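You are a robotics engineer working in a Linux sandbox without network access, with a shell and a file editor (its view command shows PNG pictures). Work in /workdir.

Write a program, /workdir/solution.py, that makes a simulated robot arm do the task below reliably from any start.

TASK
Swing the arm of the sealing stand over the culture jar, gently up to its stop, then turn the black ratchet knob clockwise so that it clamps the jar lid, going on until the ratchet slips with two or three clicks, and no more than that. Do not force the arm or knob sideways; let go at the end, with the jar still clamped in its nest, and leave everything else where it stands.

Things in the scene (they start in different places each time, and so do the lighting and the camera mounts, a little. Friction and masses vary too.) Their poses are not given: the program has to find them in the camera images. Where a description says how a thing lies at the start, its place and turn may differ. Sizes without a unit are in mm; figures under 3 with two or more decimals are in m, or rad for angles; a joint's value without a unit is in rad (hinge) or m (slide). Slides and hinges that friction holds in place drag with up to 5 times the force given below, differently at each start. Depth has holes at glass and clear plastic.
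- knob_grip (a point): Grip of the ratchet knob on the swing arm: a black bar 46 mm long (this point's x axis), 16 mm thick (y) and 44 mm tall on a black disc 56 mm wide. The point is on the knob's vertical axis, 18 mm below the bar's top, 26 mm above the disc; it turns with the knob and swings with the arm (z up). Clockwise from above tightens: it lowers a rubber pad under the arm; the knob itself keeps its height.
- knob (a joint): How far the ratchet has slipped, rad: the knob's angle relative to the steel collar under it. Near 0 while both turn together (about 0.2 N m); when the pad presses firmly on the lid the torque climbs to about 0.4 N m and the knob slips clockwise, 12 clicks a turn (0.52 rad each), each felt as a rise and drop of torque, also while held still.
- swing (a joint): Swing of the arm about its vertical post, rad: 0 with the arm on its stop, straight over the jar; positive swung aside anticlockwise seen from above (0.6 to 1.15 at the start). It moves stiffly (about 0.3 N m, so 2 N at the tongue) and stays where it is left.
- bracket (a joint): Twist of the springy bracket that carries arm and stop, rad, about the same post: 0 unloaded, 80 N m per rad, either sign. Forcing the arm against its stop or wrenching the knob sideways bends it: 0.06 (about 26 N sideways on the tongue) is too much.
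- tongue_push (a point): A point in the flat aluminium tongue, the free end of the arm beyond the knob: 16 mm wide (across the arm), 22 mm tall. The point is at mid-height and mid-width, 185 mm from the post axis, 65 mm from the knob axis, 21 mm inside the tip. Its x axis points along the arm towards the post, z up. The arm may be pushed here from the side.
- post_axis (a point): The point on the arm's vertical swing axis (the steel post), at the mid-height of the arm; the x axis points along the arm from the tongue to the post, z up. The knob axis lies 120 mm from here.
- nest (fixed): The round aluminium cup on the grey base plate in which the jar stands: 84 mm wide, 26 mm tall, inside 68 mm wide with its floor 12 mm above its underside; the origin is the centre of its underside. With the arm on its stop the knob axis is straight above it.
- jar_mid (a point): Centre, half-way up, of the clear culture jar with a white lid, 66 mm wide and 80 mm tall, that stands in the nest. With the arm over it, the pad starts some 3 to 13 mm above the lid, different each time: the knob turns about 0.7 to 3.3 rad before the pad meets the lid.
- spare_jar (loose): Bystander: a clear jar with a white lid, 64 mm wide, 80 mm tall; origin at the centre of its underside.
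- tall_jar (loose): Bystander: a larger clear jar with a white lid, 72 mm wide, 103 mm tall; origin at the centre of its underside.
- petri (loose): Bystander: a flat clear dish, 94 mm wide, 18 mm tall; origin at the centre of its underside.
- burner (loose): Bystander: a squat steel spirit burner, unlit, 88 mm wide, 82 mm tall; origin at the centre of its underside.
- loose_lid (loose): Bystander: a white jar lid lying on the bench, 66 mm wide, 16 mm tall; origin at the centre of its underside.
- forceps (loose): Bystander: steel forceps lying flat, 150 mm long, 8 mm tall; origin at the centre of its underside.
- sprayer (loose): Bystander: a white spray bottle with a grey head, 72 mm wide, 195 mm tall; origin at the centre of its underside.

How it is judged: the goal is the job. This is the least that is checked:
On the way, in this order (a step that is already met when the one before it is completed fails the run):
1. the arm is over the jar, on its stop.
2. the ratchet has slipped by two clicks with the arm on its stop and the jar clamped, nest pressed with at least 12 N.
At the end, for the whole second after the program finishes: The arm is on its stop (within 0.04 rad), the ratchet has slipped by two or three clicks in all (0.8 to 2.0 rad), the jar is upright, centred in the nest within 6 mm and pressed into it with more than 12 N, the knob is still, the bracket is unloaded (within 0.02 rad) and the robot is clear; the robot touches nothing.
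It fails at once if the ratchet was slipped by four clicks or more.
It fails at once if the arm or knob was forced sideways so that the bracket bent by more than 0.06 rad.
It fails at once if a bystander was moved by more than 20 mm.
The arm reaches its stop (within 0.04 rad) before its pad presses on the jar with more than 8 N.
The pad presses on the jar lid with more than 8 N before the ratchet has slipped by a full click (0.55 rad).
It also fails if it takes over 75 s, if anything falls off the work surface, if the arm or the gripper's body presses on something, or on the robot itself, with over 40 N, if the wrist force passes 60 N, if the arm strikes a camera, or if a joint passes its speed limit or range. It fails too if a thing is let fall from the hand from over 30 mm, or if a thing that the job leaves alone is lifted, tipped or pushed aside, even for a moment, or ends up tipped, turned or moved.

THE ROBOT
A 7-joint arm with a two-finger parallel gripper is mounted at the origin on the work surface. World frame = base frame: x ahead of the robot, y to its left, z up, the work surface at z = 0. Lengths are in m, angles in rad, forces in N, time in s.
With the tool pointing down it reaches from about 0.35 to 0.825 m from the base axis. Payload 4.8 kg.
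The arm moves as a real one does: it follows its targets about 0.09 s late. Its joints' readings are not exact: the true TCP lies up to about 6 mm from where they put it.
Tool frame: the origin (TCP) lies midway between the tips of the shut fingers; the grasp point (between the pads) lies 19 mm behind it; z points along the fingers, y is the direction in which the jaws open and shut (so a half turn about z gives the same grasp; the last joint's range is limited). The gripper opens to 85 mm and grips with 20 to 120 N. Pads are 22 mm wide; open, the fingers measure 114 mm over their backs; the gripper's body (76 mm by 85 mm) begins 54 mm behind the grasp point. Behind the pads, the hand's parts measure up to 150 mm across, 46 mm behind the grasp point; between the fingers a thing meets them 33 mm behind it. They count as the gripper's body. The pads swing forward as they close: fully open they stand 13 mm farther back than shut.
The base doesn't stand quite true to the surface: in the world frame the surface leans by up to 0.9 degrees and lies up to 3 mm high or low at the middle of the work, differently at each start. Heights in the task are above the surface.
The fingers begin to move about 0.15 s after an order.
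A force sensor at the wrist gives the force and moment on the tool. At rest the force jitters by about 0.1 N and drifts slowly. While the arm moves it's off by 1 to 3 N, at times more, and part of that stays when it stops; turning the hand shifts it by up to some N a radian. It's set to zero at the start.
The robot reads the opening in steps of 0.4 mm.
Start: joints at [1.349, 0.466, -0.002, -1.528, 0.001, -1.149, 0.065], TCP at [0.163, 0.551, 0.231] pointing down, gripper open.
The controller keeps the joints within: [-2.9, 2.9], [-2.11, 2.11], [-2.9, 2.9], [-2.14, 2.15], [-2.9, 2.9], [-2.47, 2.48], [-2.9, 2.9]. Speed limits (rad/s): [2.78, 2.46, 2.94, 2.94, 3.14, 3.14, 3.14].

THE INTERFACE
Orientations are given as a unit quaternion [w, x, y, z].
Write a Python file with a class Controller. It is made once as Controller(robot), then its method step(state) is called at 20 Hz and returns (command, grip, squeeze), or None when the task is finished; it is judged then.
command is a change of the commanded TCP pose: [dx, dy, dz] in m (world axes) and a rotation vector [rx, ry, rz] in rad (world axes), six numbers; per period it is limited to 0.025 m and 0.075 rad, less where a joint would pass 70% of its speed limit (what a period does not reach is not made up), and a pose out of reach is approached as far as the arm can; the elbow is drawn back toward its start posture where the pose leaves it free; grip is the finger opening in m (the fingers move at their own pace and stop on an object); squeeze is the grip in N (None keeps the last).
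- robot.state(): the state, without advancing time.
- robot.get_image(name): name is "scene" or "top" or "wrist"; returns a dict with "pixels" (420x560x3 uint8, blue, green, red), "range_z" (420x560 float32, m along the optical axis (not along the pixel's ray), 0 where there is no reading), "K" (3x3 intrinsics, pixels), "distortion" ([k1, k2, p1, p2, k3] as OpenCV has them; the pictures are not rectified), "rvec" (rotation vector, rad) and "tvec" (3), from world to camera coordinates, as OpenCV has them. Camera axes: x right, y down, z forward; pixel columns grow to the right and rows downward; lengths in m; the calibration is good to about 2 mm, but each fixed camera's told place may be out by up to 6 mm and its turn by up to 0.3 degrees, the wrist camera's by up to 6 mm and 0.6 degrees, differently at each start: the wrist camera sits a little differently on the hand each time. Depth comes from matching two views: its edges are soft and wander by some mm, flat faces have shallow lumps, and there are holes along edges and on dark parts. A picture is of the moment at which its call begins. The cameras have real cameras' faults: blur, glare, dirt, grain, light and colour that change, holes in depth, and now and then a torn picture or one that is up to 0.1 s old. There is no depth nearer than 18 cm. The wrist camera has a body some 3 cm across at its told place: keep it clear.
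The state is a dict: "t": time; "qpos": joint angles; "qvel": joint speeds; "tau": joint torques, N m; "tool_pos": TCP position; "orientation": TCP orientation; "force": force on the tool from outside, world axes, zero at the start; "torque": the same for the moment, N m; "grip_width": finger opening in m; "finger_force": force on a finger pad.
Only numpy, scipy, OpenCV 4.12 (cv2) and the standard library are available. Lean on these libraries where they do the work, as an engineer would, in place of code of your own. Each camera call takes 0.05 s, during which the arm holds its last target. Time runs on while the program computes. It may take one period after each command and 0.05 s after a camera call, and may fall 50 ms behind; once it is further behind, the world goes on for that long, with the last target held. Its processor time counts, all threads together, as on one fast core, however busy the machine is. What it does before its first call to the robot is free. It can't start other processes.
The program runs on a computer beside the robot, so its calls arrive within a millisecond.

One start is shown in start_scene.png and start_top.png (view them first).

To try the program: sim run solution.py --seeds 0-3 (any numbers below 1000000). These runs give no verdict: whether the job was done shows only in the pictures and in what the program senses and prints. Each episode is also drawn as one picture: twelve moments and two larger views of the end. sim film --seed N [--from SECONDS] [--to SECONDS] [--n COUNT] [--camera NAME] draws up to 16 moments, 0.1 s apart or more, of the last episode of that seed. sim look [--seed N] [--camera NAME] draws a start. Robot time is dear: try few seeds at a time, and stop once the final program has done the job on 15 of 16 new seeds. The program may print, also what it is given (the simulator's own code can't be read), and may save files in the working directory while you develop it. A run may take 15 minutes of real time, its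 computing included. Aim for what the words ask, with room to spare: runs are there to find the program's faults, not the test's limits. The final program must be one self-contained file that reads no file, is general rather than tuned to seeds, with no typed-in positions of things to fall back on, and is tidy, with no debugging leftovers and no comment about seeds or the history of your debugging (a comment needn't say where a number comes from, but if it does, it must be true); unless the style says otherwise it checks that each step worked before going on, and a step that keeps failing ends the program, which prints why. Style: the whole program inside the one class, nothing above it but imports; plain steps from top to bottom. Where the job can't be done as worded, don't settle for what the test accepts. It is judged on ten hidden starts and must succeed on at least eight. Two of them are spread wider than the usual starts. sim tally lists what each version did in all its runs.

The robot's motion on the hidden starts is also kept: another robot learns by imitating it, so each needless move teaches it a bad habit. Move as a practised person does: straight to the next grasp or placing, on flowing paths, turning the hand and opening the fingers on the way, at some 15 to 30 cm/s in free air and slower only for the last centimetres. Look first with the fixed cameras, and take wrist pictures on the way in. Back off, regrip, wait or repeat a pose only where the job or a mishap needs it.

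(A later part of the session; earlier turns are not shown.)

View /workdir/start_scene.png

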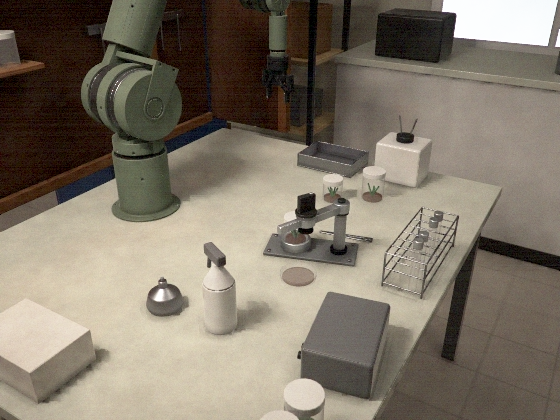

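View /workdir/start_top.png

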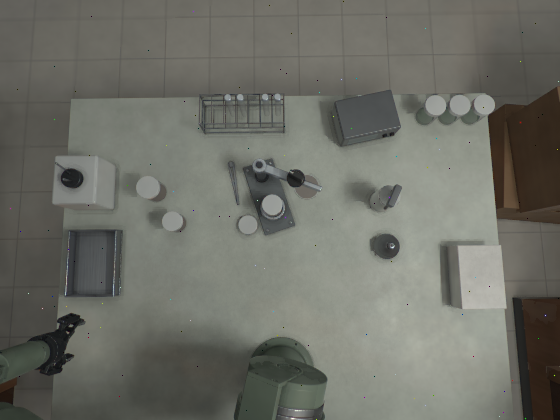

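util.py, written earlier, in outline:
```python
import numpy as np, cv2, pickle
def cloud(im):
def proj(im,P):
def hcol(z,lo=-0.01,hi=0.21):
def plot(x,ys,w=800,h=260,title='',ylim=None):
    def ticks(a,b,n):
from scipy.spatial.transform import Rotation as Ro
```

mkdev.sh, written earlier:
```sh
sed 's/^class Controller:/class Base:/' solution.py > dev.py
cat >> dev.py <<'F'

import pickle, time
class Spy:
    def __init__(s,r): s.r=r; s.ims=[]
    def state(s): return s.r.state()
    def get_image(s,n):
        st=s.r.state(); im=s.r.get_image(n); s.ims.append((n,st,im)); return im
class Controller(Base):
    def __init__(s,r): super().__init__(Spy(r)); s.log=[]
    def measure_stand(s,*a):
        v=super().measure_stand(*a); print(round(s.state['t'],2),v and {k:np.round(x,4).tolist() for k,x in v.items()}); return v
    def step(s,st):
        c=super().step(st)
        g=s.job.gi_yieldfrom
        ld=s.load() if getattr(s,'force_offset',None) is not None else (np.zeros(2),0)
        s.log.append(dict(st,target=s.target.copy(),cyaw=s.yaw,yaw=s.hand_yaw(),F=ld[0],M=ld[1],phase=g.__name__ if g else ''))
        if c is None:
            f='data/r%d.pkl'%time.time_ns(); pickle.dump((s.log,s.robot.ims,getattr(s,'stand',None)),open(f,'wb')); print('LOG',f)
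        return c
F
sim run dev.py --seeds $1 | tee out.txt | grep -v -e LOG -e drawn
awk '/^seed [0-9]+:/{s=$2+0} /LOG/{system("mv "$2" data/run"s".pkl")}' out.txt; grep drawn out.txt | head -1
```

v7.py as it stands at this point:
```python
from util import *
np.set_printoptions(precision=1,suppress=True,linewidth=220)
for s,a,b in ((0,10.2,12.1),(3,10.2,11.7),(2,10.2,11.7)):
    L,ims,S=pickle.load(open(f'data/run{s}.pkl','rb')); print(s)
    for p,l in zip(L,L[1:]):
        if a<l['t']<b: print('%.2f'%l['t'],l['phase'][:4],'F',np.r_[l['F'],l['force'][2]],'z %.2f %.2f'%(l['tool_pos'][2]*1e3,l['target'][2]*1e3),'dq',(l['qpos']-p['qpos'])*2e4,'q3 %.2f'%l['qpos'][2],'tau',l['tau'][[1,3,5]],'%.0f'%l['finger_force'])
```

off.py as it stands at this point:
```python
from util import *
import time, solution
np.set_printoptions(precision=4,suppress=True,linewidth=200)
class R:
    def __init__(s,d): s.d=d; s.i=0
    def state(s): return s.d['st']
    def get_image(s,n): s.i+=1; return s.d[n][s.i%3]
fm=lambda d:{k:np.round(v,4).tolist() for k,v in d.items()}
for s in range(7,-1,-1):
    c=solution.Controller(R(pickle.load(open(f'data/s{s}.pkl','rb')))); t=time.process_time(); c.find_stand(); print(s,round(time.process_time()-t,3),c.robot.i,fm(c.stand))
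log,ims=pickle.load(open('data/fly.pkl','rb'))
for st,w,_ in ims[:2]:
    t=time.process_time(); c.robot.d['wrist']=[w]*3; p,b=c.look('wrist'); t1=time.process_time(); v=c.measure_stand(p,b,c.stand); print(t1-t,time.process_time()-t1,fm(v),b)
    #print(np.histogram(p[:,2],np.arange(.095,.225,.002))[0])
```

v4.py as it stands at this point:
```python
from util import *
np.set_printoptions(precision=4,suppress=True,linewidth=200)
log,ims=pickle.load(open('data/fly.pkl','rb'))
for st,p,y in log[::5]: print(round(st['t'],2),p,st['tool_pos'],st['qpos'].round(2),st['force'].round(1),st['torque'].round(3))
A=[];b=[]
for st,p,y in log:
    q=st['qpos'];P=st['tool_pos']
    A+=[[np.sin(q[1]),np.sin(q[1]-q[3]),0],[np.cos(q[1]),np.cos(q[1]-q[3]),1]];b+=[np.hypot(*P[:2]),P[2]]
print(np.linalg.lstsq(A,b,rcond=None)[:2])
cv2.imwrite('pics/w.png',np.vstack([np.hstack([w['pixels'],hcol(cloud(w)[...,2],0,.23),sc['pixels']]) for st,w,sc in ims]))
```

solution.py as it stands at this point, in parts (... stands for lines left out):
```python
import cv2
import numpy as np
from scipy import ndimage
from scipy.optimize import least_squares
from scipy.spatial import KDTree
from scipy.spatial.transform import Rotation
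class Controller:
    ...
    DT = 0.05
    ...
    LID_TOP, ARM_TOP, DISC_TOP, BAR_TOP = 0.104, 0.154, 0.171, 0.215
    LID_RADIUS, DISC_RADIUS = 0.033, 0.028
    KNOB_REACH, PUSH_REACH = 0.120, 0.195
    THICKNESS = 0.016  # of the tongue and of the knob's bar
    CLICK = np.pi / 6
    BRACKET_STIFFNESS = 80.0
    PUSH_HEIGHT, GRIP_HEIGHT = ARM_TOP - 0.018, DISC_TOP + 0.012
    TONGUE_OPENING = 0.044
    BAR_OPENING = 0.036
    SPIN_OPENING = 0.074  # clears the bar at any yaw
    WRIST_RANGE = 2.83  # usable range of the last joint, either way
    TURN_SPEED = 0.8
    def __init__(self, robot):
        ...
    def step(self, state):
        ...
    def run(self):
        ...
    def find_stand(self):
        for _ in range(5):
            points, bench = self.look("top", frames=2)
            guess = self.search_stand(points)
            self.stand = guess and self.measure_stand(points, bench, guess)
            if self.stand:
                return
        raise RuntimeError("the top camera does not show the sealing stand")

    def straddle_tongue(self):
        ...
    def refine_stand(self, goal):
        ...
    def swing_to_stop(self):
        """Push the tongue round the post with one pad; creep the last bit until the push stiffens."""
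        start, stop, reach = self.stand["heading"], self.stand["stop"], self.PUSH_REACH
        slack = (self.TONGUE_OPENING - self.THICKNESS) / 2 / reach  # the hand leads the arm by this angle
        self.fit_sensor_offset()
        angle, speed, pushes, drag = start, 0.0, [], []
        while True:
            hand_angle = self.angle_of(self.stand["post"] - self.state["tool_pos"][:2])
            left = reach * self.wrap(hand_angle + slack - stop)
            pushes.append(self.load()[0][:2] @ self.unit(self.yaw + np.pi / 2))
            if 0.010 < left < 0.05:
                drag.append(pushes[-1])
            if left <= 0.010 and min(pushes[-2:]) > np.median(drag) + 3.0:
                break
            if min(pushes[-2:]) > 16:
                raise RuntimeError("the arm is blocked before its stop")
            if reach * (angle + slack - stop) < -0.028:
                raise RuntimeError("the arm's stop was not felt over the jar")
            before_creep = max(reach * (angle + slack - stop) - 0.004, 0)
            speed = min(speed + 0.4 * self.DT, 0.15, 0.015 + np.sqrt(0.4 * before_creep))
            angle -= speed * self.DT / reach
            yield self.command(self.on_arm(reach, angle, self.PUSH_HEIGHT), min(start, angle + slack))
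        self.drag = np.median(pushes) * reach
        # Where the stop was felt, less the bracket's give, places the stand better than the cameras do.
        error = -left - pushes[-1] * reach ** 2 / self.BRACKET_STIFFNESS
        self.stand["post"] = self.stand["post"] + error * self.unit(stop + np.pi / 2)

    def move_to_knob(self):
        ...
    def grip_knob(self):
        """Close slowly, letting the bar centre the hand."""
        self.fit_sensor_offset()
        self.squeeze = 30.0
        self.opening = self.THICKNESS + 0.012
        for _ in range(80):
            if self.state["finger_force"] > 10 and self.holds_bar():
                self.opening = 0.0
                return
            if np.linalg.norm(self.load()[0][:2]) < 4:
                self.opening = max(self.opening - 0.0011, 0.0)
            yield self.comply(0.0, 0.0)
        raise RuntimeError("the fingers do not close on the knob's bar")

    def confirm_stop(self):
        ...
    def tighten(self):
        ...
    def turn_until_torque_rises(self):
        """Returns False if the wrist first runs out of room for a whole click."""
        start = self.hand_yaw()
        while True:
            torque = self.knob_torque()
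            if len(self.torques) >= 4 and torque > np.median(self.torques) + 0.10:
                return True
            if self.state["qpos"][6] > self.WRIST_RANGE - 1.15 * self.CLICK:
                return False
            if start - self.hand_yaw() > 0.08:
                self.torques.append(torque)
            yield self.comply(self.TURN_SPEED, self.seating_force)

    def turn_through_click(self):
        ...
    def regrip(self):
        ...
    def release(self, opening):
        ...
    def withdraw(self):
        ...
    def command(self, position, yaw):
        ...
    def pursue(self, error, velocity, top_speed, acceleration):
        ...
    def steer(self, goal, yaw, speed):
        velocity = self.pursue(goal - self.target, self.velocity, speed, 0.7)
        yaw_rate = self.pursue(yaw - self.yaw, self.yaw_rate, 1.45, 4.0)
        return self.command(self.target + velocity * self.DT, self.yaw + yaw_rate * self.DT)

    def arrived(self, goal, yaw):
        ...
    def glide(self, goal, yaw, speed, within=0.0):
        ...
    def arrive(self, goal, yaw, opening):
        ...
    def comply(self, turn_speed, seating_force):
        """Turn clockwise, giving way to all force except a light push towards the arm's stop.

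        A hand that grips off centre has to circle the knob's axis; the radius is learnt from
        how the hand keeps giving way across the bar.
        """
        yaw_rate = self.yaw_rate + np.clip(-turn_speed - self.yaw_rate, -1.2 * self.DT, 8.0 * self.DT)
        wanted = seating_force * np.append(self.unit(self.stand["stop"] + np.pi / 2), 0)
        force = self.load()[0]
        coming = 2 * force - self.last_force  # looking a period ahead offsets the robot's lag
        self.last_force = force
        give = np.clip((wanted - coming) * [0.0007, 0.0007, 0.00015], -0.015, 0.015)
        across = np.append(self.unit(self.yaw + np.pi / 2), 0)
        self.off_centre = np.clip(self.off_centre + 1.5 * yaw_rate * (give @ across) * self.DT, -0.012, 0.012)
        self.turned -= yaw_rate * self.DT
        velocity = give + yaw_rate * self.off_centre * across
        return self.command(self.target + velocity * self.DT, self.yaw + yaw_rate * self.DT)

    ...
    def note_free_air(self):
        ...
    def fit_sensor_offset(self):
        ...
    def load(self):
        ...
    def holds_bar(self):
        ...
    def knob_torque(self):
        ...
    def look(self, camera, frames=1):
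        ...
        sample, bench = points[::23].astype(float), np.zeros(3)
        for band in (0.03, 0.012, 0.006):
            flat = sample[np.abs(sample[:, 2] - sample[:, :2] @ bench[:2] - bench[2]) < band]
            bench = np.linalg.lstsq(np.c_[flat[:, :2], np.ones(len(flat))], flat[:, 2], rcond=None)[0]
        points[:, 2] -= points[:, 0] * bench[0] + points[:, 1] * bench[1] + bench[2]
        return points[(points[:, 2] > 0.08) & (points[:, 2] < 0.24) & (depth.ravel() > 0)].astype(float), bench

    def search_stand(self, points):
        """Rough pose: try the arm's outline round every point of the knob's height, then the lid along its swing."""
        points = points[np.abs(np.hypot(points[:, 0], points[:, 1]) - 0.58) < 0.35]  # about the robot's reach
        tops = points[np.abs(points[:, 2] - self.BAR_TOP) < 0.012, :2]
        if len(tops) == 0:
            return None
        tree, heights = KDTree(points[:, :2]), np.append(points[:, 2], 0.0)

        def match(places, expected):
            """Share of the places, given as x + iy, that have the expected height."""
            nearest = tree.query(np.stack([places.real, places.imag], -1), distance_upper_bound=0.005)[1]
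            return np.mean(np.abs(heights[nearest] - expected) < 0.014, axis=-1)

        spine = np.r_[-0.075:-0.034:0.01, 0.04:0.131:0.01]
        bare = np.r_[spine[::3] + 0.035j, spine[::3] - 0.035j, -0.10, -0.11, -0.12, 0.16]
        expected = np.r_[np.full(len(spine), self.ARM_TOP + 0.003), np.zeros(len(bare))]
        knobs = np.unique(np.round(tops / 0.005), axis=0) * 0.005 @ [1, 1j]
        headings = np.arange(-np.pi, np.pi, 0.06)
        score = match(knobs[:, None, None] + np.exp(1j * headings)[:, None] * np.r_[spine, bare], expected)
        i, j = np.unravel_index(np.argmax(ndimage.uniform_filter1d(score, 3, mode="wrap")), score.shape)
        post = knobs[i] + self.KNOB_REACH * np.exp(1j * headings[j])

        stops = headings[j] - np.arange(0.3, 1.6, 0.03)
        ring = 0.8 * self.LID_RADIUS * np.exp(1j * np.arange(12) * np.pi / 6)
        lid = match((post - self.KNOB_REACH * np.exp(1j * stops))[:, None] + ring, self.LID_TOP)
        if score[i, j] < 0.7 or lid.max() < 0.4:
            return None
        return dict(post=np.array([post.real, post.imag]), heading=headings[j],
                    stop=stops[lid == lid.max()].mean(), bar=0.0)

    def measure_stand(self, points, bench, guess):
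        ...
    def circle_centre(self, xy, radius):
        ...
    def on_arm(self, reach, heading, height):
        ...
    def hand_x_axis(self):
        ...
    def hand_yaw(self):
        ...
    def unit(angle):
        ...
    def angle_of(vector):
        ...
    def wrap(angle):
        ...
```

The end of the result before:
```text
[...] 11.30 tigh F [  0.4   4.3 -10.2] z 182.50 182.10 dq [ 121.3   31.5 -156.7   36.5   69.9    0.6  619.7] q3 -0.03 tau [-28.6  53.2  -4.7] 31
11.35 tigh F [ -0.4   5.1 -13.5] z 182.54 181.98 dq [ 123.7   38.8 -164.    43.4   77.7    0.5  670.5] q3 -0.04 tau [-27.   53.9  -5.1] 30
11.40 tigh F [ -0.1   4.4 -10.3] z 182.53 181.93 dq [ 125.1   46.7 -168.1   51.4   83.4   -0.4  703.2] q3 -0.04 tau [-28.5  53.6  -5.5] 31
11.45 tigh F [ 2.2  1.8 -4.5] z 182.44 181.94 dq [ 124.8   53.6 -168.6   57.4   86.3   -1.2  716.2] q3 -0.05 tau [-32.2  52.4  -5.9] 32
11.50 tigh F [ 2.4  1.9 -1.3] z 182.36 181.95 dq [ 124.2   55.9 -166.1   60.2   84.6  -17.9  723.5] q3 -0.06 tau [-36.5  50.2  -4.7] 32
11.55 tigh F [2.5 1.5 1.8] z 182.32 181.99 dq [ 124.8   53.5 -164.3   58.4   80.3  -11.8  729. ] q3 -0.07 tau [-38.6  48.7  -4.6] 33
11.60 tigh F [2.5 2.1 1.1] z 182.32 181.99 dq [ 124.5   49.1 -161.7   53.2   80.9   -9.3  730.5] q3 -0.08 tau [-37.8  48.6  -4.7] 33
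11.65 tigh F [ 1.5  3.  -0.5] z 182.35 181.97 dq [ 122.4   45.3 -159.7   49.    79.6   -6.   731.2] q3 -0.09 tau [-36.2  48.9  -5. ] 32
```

```bash
cd /workdir; python3 - <<'E'
s=open('solution.py').read()
def rep(a,b):
    global s
    assert s.count(a)==1,a
    s=s.replace(a,b)
a=s.index("        wanted = seating_force *"); b=s.index("        across = np.append(self.unit(self.yaw + np.pi / 2), 0)")
s=s[:a]+'''        force = self.load()[0]
        coming = force + 1.5 * (force - self.last_force)  # looking ahead offsets the robot's lag
        self.last_force = force
        frame = Rotation.from_euler("z", self.stand["stop"])  # along the arm, towards the stop, up
        gains = np.array([0.0005, 0.0008, 0.0001])  # m/s per N: the stiffer the direction, the lower
        give = frame.apply(np.clip(gains * ([0, seating_force, 0] - frame.inv().apply(coming)), -0.015, 0.015))
'''+s[b:]
rep("self.squeeze = 30.0","self.squeeze = 25.0")
rep("self.THICKNESS + 0.012","self.THICKNESS + 0.015")
open('solution.py','w').write(s)
E
bash mkdev.sh 4-7 | grep -v post && python3 pl.py 4 5 6 7; python3 an.py 4 5 6 7
```

View /workdir/pics/p.png

```text
seed 4: ran (16.65 s, 0.05 s of it while the program computed)
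  peaks (forces smoothed over 0.04 s; joint_speed as a share of its limit): {'wrist_N': 12.52, 'joint_speed': 0.44}
  printed:
    Done: arm on its stop, jar clamped, 3 clicks.
seed 5: ran (16.25 s)
  peaks (forces smoothed over 0.04 s; joint_speed as a share of its limit): {'wrist_N': 17.53, 'joint_speed': 0.49}
  printed:
    Done: arm on its stop, jar clamped, 3 clicks.
seed 6: ran (16.35 s)
  peaks (forces smoothed over 0.04 s; joint_speed as a share of its limit): {'wrist_N': 29.91, 'joint_speed': 0.46}
  printed:
    Done: arm on its stop, jar clamped, 3 clicks.
seed 7: ran (18.45 s, 0.05 s of it while the program computed)
  peaks (forces smoothed over 0.04 s; joint_speed as a share of its limit): {'wrist_N': 12.53, 'joint_speed': 0.5}
  printed:
    Done: arm on its stop, jar clamped, 3 clicks.
4 run
seed 4 drawn, picture: /workdir/pics/film_26_4.png
4 T 15.2 peaks [0.41 0.42 0.42] slip 1.58 push max 8.7 knob tan -1.1 4.5 rad 4.5 z 11.4 q7 -2.26 0.58 q4 -1.92 w 0.0158 free 4.3
5 T 14.8 peaks [0.41 0.41 0.42] slip 1.58 push max 8.3 knob tan -1.7 6.9 rad 14.2 z 15.5 q7 -1.2 2.0 q4 -1.87 w 0.0158 free 3.3
6 T 15.0 peaks [0.41 0.41 0.42] slip 1.58 push max 9.5 knob tan -1.4 8.7 rad 16.8 z 31.4 q7 -1.97 0.86 q4 -1.93 w 0.0158 free 3.3
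7 T 17.0 peaks [0.42 0.42 0.42] slip 1.58 push max 8.3 knob tan -1.3 8.2 rad 5.2 z 10.9 q7 -2.04 2.32 q4 -1.95 w 0.0158 free 4.0
4 past stop mm 2.9 push 6.1 (free -2.4) centre (1.3-1.5j) ecc (3+0j) final heading-stop -0.014 13 disc z 0.171
5 past stop mm 3.3 push 6.4 (free -0.9) centre (-4.5+0.4j) ecc (-1.4-1.1j) final heading-stop -0.006 14 disc z 0.1707
6 past stop mm 4.4 push 8.8 (free 0.5) centre (1+0.1j) ecc (0.8+0.1j) final heading-stop 0.005 13 disc z 0.1709
7 past stop mm 3.7 push 7.1 (free -0.7) centre (2.9-1.2j) ecc (3.5+1.5j) final heading-stop -0.010 20 disc z 0.1716
```

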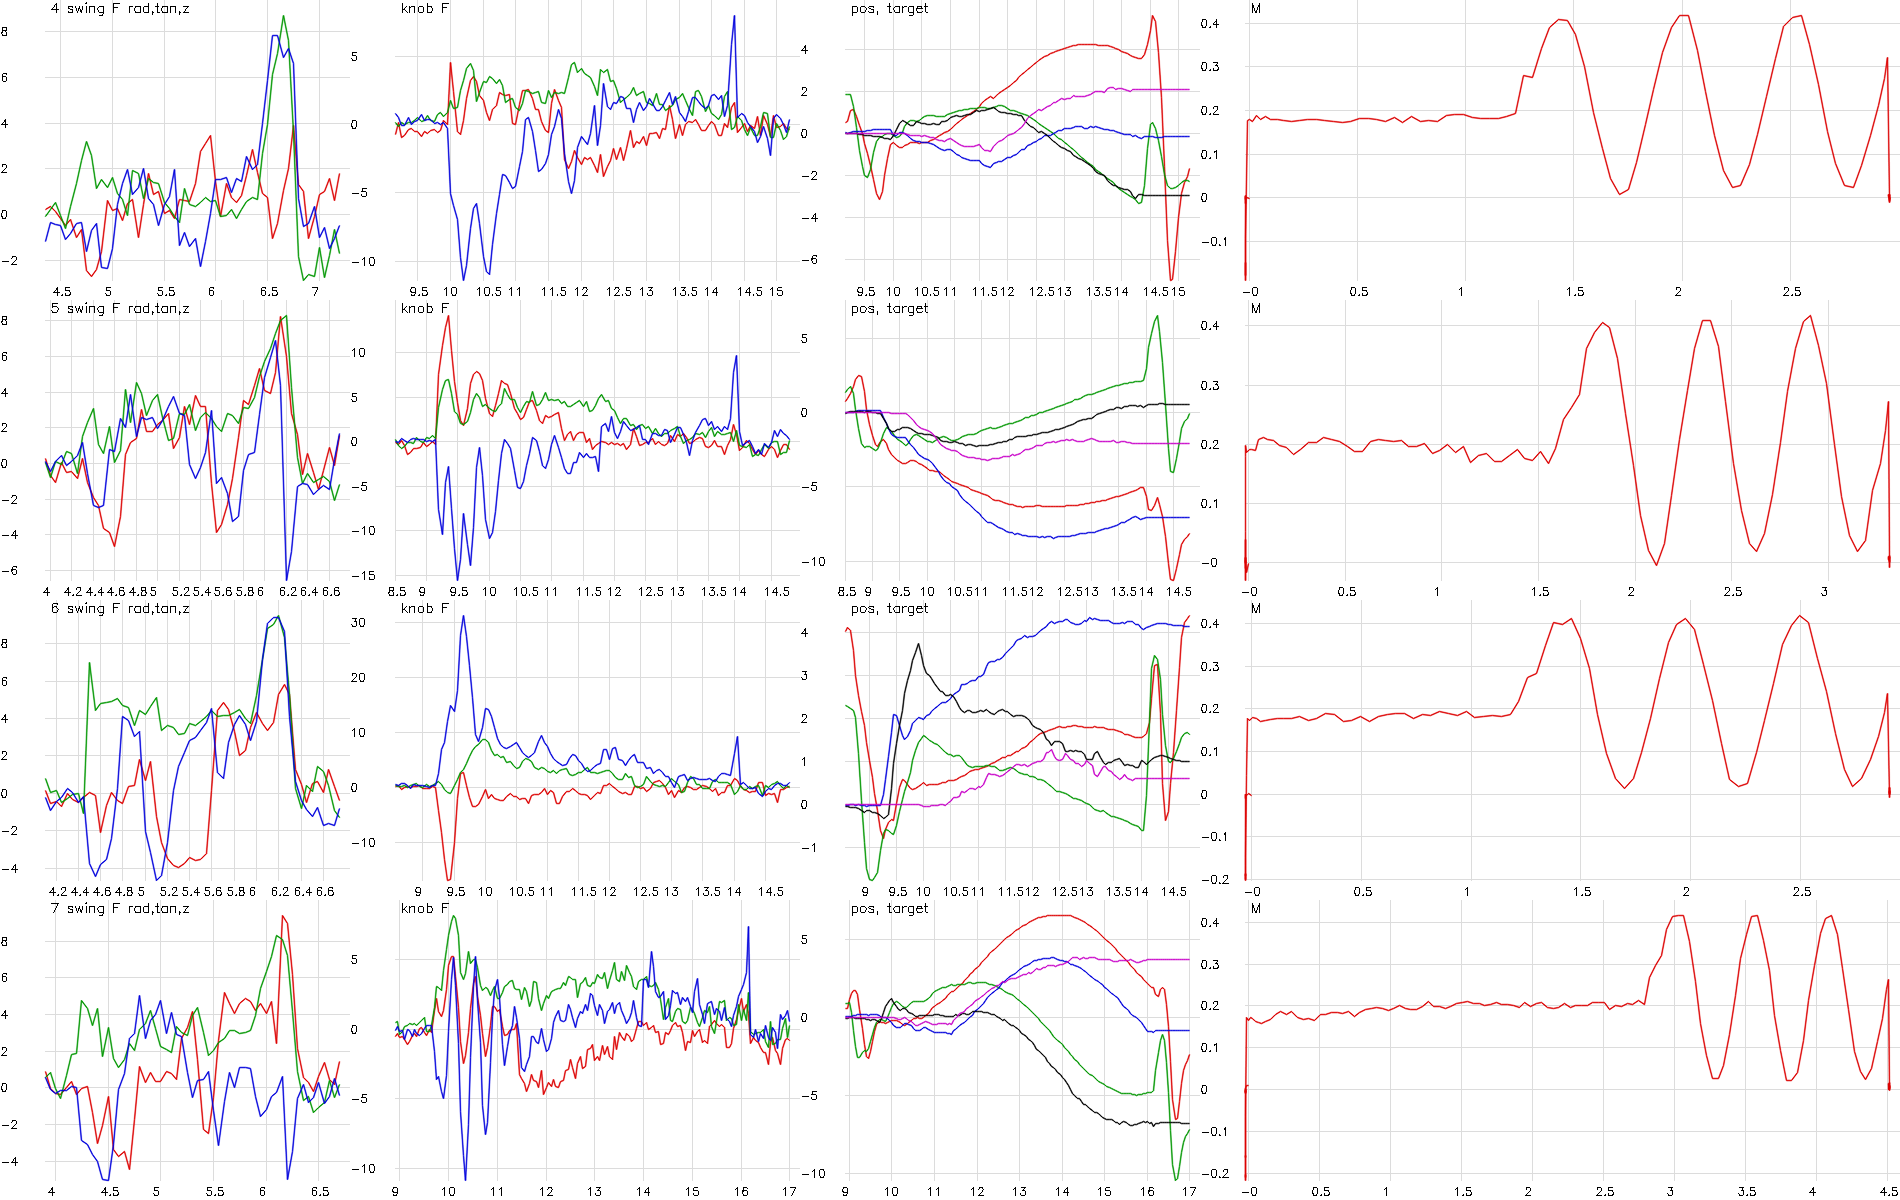

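```bash
cd /workdir; sed -i 's/self.drag = np.median(pushes) \* reach/self.drag = np.percentile(pushes, 70) * reach/' solution.py
cat > v8.py <<'E'
from util import *
import sys
rows=[]
for s in sys.argv[1:]:
    L,ims,S=pickle.load(open(f'data/run{s}.pkl','rb')); g=lambda k:np.array([l[k] for l in L]); t=g('t'); P=g('tool_pos')
    v=np.linalg.norm(np.gradient(P,t,axis=0),axis=1); w=np.gradient(g('yaw'),t)
    rows.append(plot(t,np.c_[v,abs(w)/5,P[:,2],g('grip_width')],1500,300,s+' speed(red) yawrate/5(green) z(blue) width(black)'))
cv2.imwrite('pics/p.png',np.vstack(rows))
E
python3 v8.py 0 4 5
cat > stress.py <<'E'
from util import *
import solution, copy
from scipy import ndimage as ni
rng=np.random.default_rng(0)
class R:
    def __init__(s,d): s.d=d; s.i=0
    def state(s): return s.d['st']
    def get_image(s,n): s.i+=1; return s.d[n][s.i%3]
E=[];fail=0
for s in range(8):
    d=pickle.load(open(f'data/s{s}.pkl','rb')); c=solution.Controller(R(d)); c.find_stand(); S=c.stand
    for k in range(15):
        e=copy.deepcopy(d); a=rng.uniform(-1,1); Q=Ro.from_euler('z',a).as_matrix(); p=np.r_[S['post'],0]; sh=np.r_[rng.uniform(-.08,.08,2),rng.uniform(-.006,.006)]; T=p+sh-Q@p
        n=ni.gaussian_filter(rng.normal(size=(420,560)),2.5); hole=n>np.percentile(n,88)
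        for im in e['top']:
            Rm=cv2.Rodrigues(np.array(im['rvec']))[0]@Q.T; im['rvec']=cv2.Rodrigues(Rm)[0].ravel(); im['tvec']=im['tvec']-Rm@T; im['range_z']=np.where(hole,0,im['range_z']).astype(np.float32)
        c=solution.Controller(R(e))
        try: c.find_stand(); E.append([np.linalg.norm(c.stand['post']-(p+sh)[:2]),abs(c.stand['heading']-S['heading']-a),abs(c.stand['stop']-S['stop']-a)])
        except RuntimeError: fail+=1
print(fail,len(E),np.max(E,0))
E
python3 stress.py
```

View /workdir/pics/p.png

```text
2 118 [0.00375583 0.02307242 0.02944592]
```

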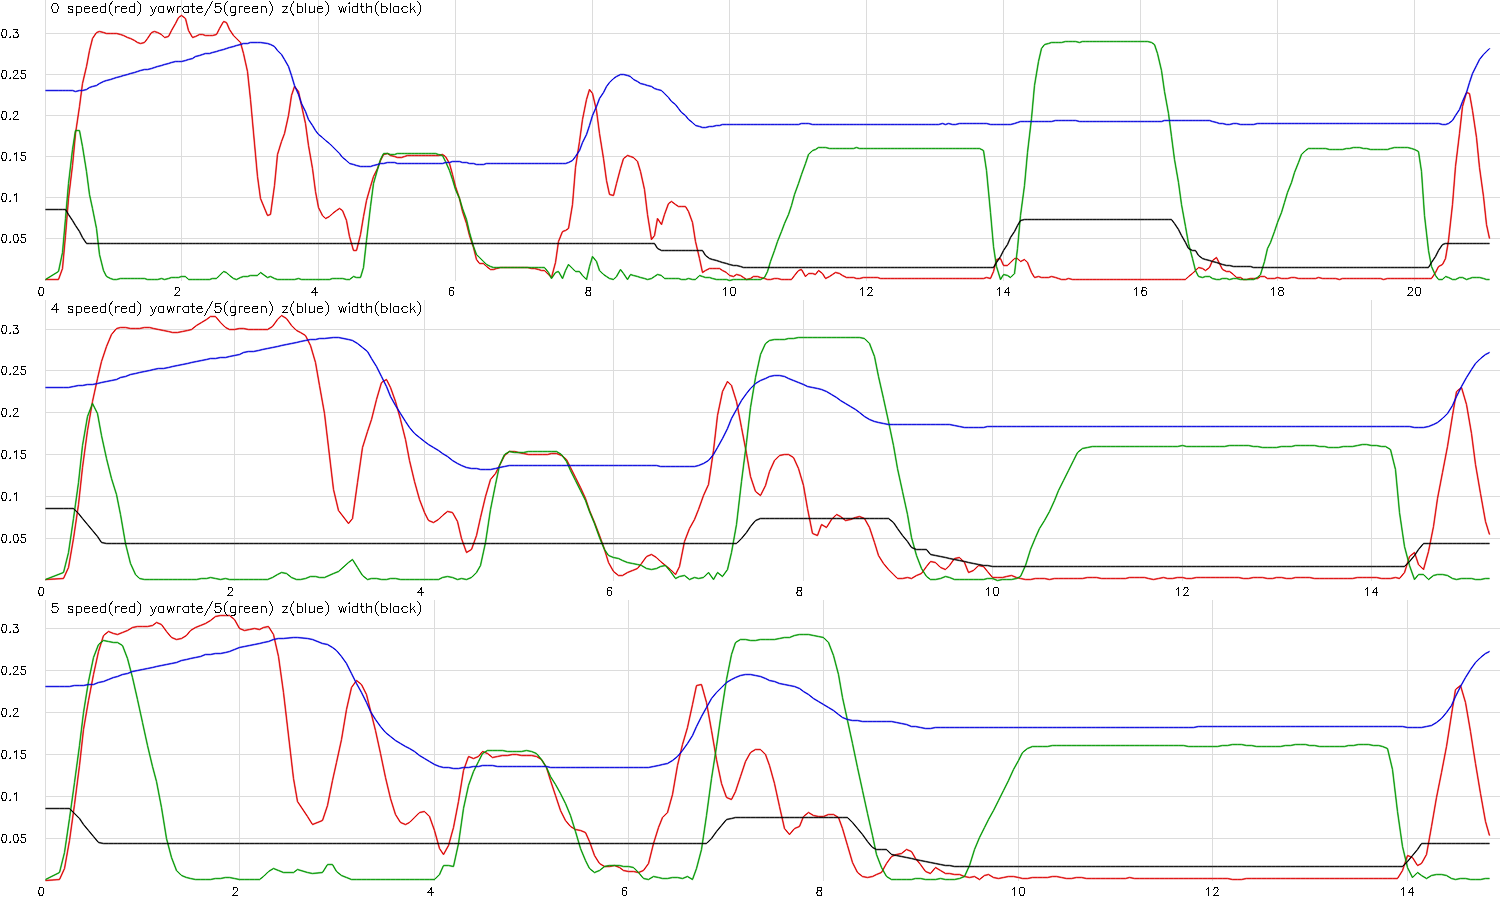

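```bash
cd /workdir; python3 - <<'E'
s=open('solution.py').read()
def rep(a,b):
    global s
    assert s.count(a)==1,a
    s=s.replace(a,b)
rep('''            guess = self.search_stand(points)
            self.stand = guess and self.measure_stand(points, bench, guess)
            if self.stand:
                return
''','''            guess = self.search_stand(points, bench)
            if guess:
                self.stand = self.measure_stand(points, bench, guess) or guess
                return
''')
rep("def search_stand(self, points):","def search_stand(self, points, bench):")
rep("stop=stops[lid == lid.max()].mean(), bar=0.0)","stop=stops[lid == lid.max()].mean(), bar=0.0, bench=bench @ [post.real, post.imag, 1])")
rep('''        velocity = self.pursue(goal - self.target, self.velocity, speed, 0.7)
        yaw_rate = self.pursue(yaw - self.yaw, self.yaw_rate, 1.45, 4.0)
''','''        """One period's move towards a pose, with the turn spread over the way."""
        travel_time = max(np.linalg.norm(goal - self.target) / speed, self.DT)
        turn_speed = np.clip(1.3 * abs(yaw - self.yaw) / travel_time, 0.3, 1.45)
        velocity = self.pursue(goal - self.target, self.velocity, speed, 0.7)
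        yaw_rate = self.pursue(yaw - self.yaw, self.yaw_rate, turn_speed, 4.0)
''')
open('solution.py','w').write(s)
E
python3 stress.py
cp solution.py keep.py
sed -i 's/if self.state\["qpos"\]\[6\] > self.WRIST_RANGE - 1.15 \* self.CLICK:/if 2.42 < self.turned < 2.46:/' solution.py
sed -i 's/2.42 < self.turned < 2.46/2.25 < self.turned < 2.291 and not hasattr(self,"x") and not setattr(self,"x",1)/' solution.py
bash mkdev.sh 5 | grep -v post; cp keep.py solution.py; mv data/run5.pkl data/run5r.pkl
bash mkdev.sh 8-11 && python3 pl.py 5r 8 9 10 11; python3 an.py 5r 8 9 10 11
cat > v9.py <<'E'
from util import *
T=[]
for s in '0 1 2 3 4 5r 6 7 8 9 10 11'.split():
    L,ims,S=pickle.load(open(f'data/run{s}.pkl','rb')); w=[i for i in ims if i[0]=='wrist'][0][2]
    T.append(hcol(cloud(w)[...,2],0,.23)[:280,150:450])
cv2.imwrite('pics/w.png',np.vstack([np.hstack(T[i:i+4]) for i in (0,4,8)]))
E
python3 v9.py
```

View /workdir/pics/p.png

View /workdir/pics/w.png

```text
0 120 [0.0072124  0.04738196 0.0500542 ]
seed 5: ran (20.25 s)
  peaks (forces smoothed over 0.04 s; joint_speed as a share of its limit): {'wrist_N': 17.95, 'joint_speed': 0.49}
  printed:
    Done: arm on its stop, jar clamped, 3 clicks.
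1 run
seed 5 drawn, picture: /workdir/pics/film_27_5.png
seed 8: ran (18.12 s, 0.07 s of it while the program computed)
  peaks (forces smoothed over 0.04 s; joint_speed as a share of its limit): {'wrist_N': 21.68, 'joint_speed': 0.47}
  printed:
    0.0 {'post': [0.6083, 0.1044], 'heading': 0.7694, 'stop': 0.0591, 'bar': -0.2243, 'bench': 0.0022}
    2.52 {'post': [0.6031, 0.1017], 'heading': 0.7641, 'stop': 0.068, 'bar': -0.2083, 'bench': 0.0033}
    2.67 {'post': [0.603, 0.1019], 'heading': 0.7669, 'stop': 0.0763, 'bar': -0.2148, 'bench': 0.0032}
    Done: arm on its stop, jar clamped, 3 clicks.
seed 9: ran (16.62 s, 0.07 s of it while the program computed)
  peaks (forces smoothed over 0.04 s; joint_speed as a share of its limit): {'wrist_N': 14.12, 'joint_speed': 0.43}
  printed:
    0.0 {'post': [0.7071, 0.0718], 'heading': 1.1162, 'stop': 0.4822, 'bar': -0.857, 'bench': -0.0004}
    2.97 {'post': [0.704, 0.0641], 'heading': 1.1044, 'stop': 0.5002, 'bar': -0.9248, 'bench': 0.0014}
    3.12 {'post': [0.7042, 0.0642], 'heading': 1.1031, 'stop': 0.4968, 'bar': -0.9006, 'bench': 0.0013}
    Done: arm on its stop, jar clamped, 3 clicks.
seed 10: ran (17.82 s, 0.07 s of it while the program computed)
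  peaks (forces smoothed over 0.04 s; joint_speed as a share of its limit): {'wrist_N': 10.65, 'joint_speed': 0.44}
  printed:
    0.0 {'post': [0.6743, -0.0905], 'heading': 0.7273, 'stop': -0.1826, 'bar': -0.9296, 'bench': 0.0007}
    3.17 {'post': [0.6673, -0.0939], 'heading': 0.7323, 'stop': -0.1806, 'bar': -0.8316, 'bench': -0.0002}
    3.32 {'post': [0.6671, -0.0942], 'heading': 0.7316, 'stop': -0.1809, 'bar': -0.8183, 'bench': -0.0002}
    Done: arm on its stop, jar clamped, 3 clicks.
seed 11: ran (20.45 s)
  peaks (forces smoothed over 0.04 s; joint_speed as a share of its limit): {'wrist_N': 16.06, 'joint_speed': 0.49}
  printed:
    0.0 {'post': [0.5799, -0.0955], 'heading': 0.6407, 'stop': -0.3228, 'bar': -0.3, 'bench': -0.0062}
    2.95 {'post': [0.5807, -0.1018], 'heading': 0.6596, 'stop': -0.2911, 'bar': -0.3095, 'bench': -0.0035}
    3.1 {'post': [0.5808, -0.1019], 'heading': 0.6584, 'stop': -0.2901, 'bar': -0.3059, 'bench': -0.0037}
    Done: arm on its stop, jar clamped, 3 clicks.
4 run
seed 8 drawn, picture: /workdir/pics/film_31_8.png
5r T 18.8 peaks [0.41 0.4  0.42] slip 1.58 push max 7.5 knob tan -4.2 7.4 rad 13.4 z 17.6 q7 -2.02 0.92 q4 -1.87 w 0.0158 free 3.8
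8 T 16.7 peaks [0.42 0.41 0.41] slip 1.58 push max 8.3 knob tan -1.7 4.3 rad 7.0 z 22.6 q7 -2.69 1.27 q4 -1.96 w 0.0158 free 4.9
9 T 15.2 peaks [0.42 0.4  0.4 ] slip 1.58 push max 9.7 knob tan -2.3 10.5 rad 6.6 z 12.3 q7 -2.58 0.09 q4 -1.78 w 0.0158 free 4.3
10 T 16.4 peaks [0.43 0.42 0.42] slip 1.58 push max 6.0 knob tan -1.8 6.1 rad 9.4 z 7.2 q7 -2.16 0.86 q4 -1.9 w 0.0158 free 2.7
11 T 19.0 peaks [0.42 0.42 0.43] slip 1.58 push max 10.5 knob tan -0.3 9.6 rad 6.0 z 14.7 q7 -2.59 1.9 q4 -1.99 w 0.0158 free 3.4
5r past stop mm 3.2 push 6.3 (free -1.1) centre (-3.8-0.8j) ecc (2.3+2.2j) final heading-stop -0.005 13 disc z 0.1705
8 past stop mm 2.9 push 6.1 (free -1.6) centre (3-0.8j) ecc (4.2-0.3j) final heading-stop -0.019 17 disc z 0.1712
9 past stop mm 4.0 push 8.0 (free -1.2) centre (-0.7+0.2j) ecc (0.9-0.3j) final heading-stop -0.004 16 disc z 0.1705
10 past stop mm 2.6 push 5.1 (free -0.1) centre (6.8-0.4j) ecc (6+1.1j) final heading-stop -0.001 14 disc z 0.1706
11 past stop mm 5.2 push 9.7 (free -1.2) centre (1.7-0.6j) ecc (2.7+0.9j) final heading-stop -0.023 15 disc z 0.1717
```

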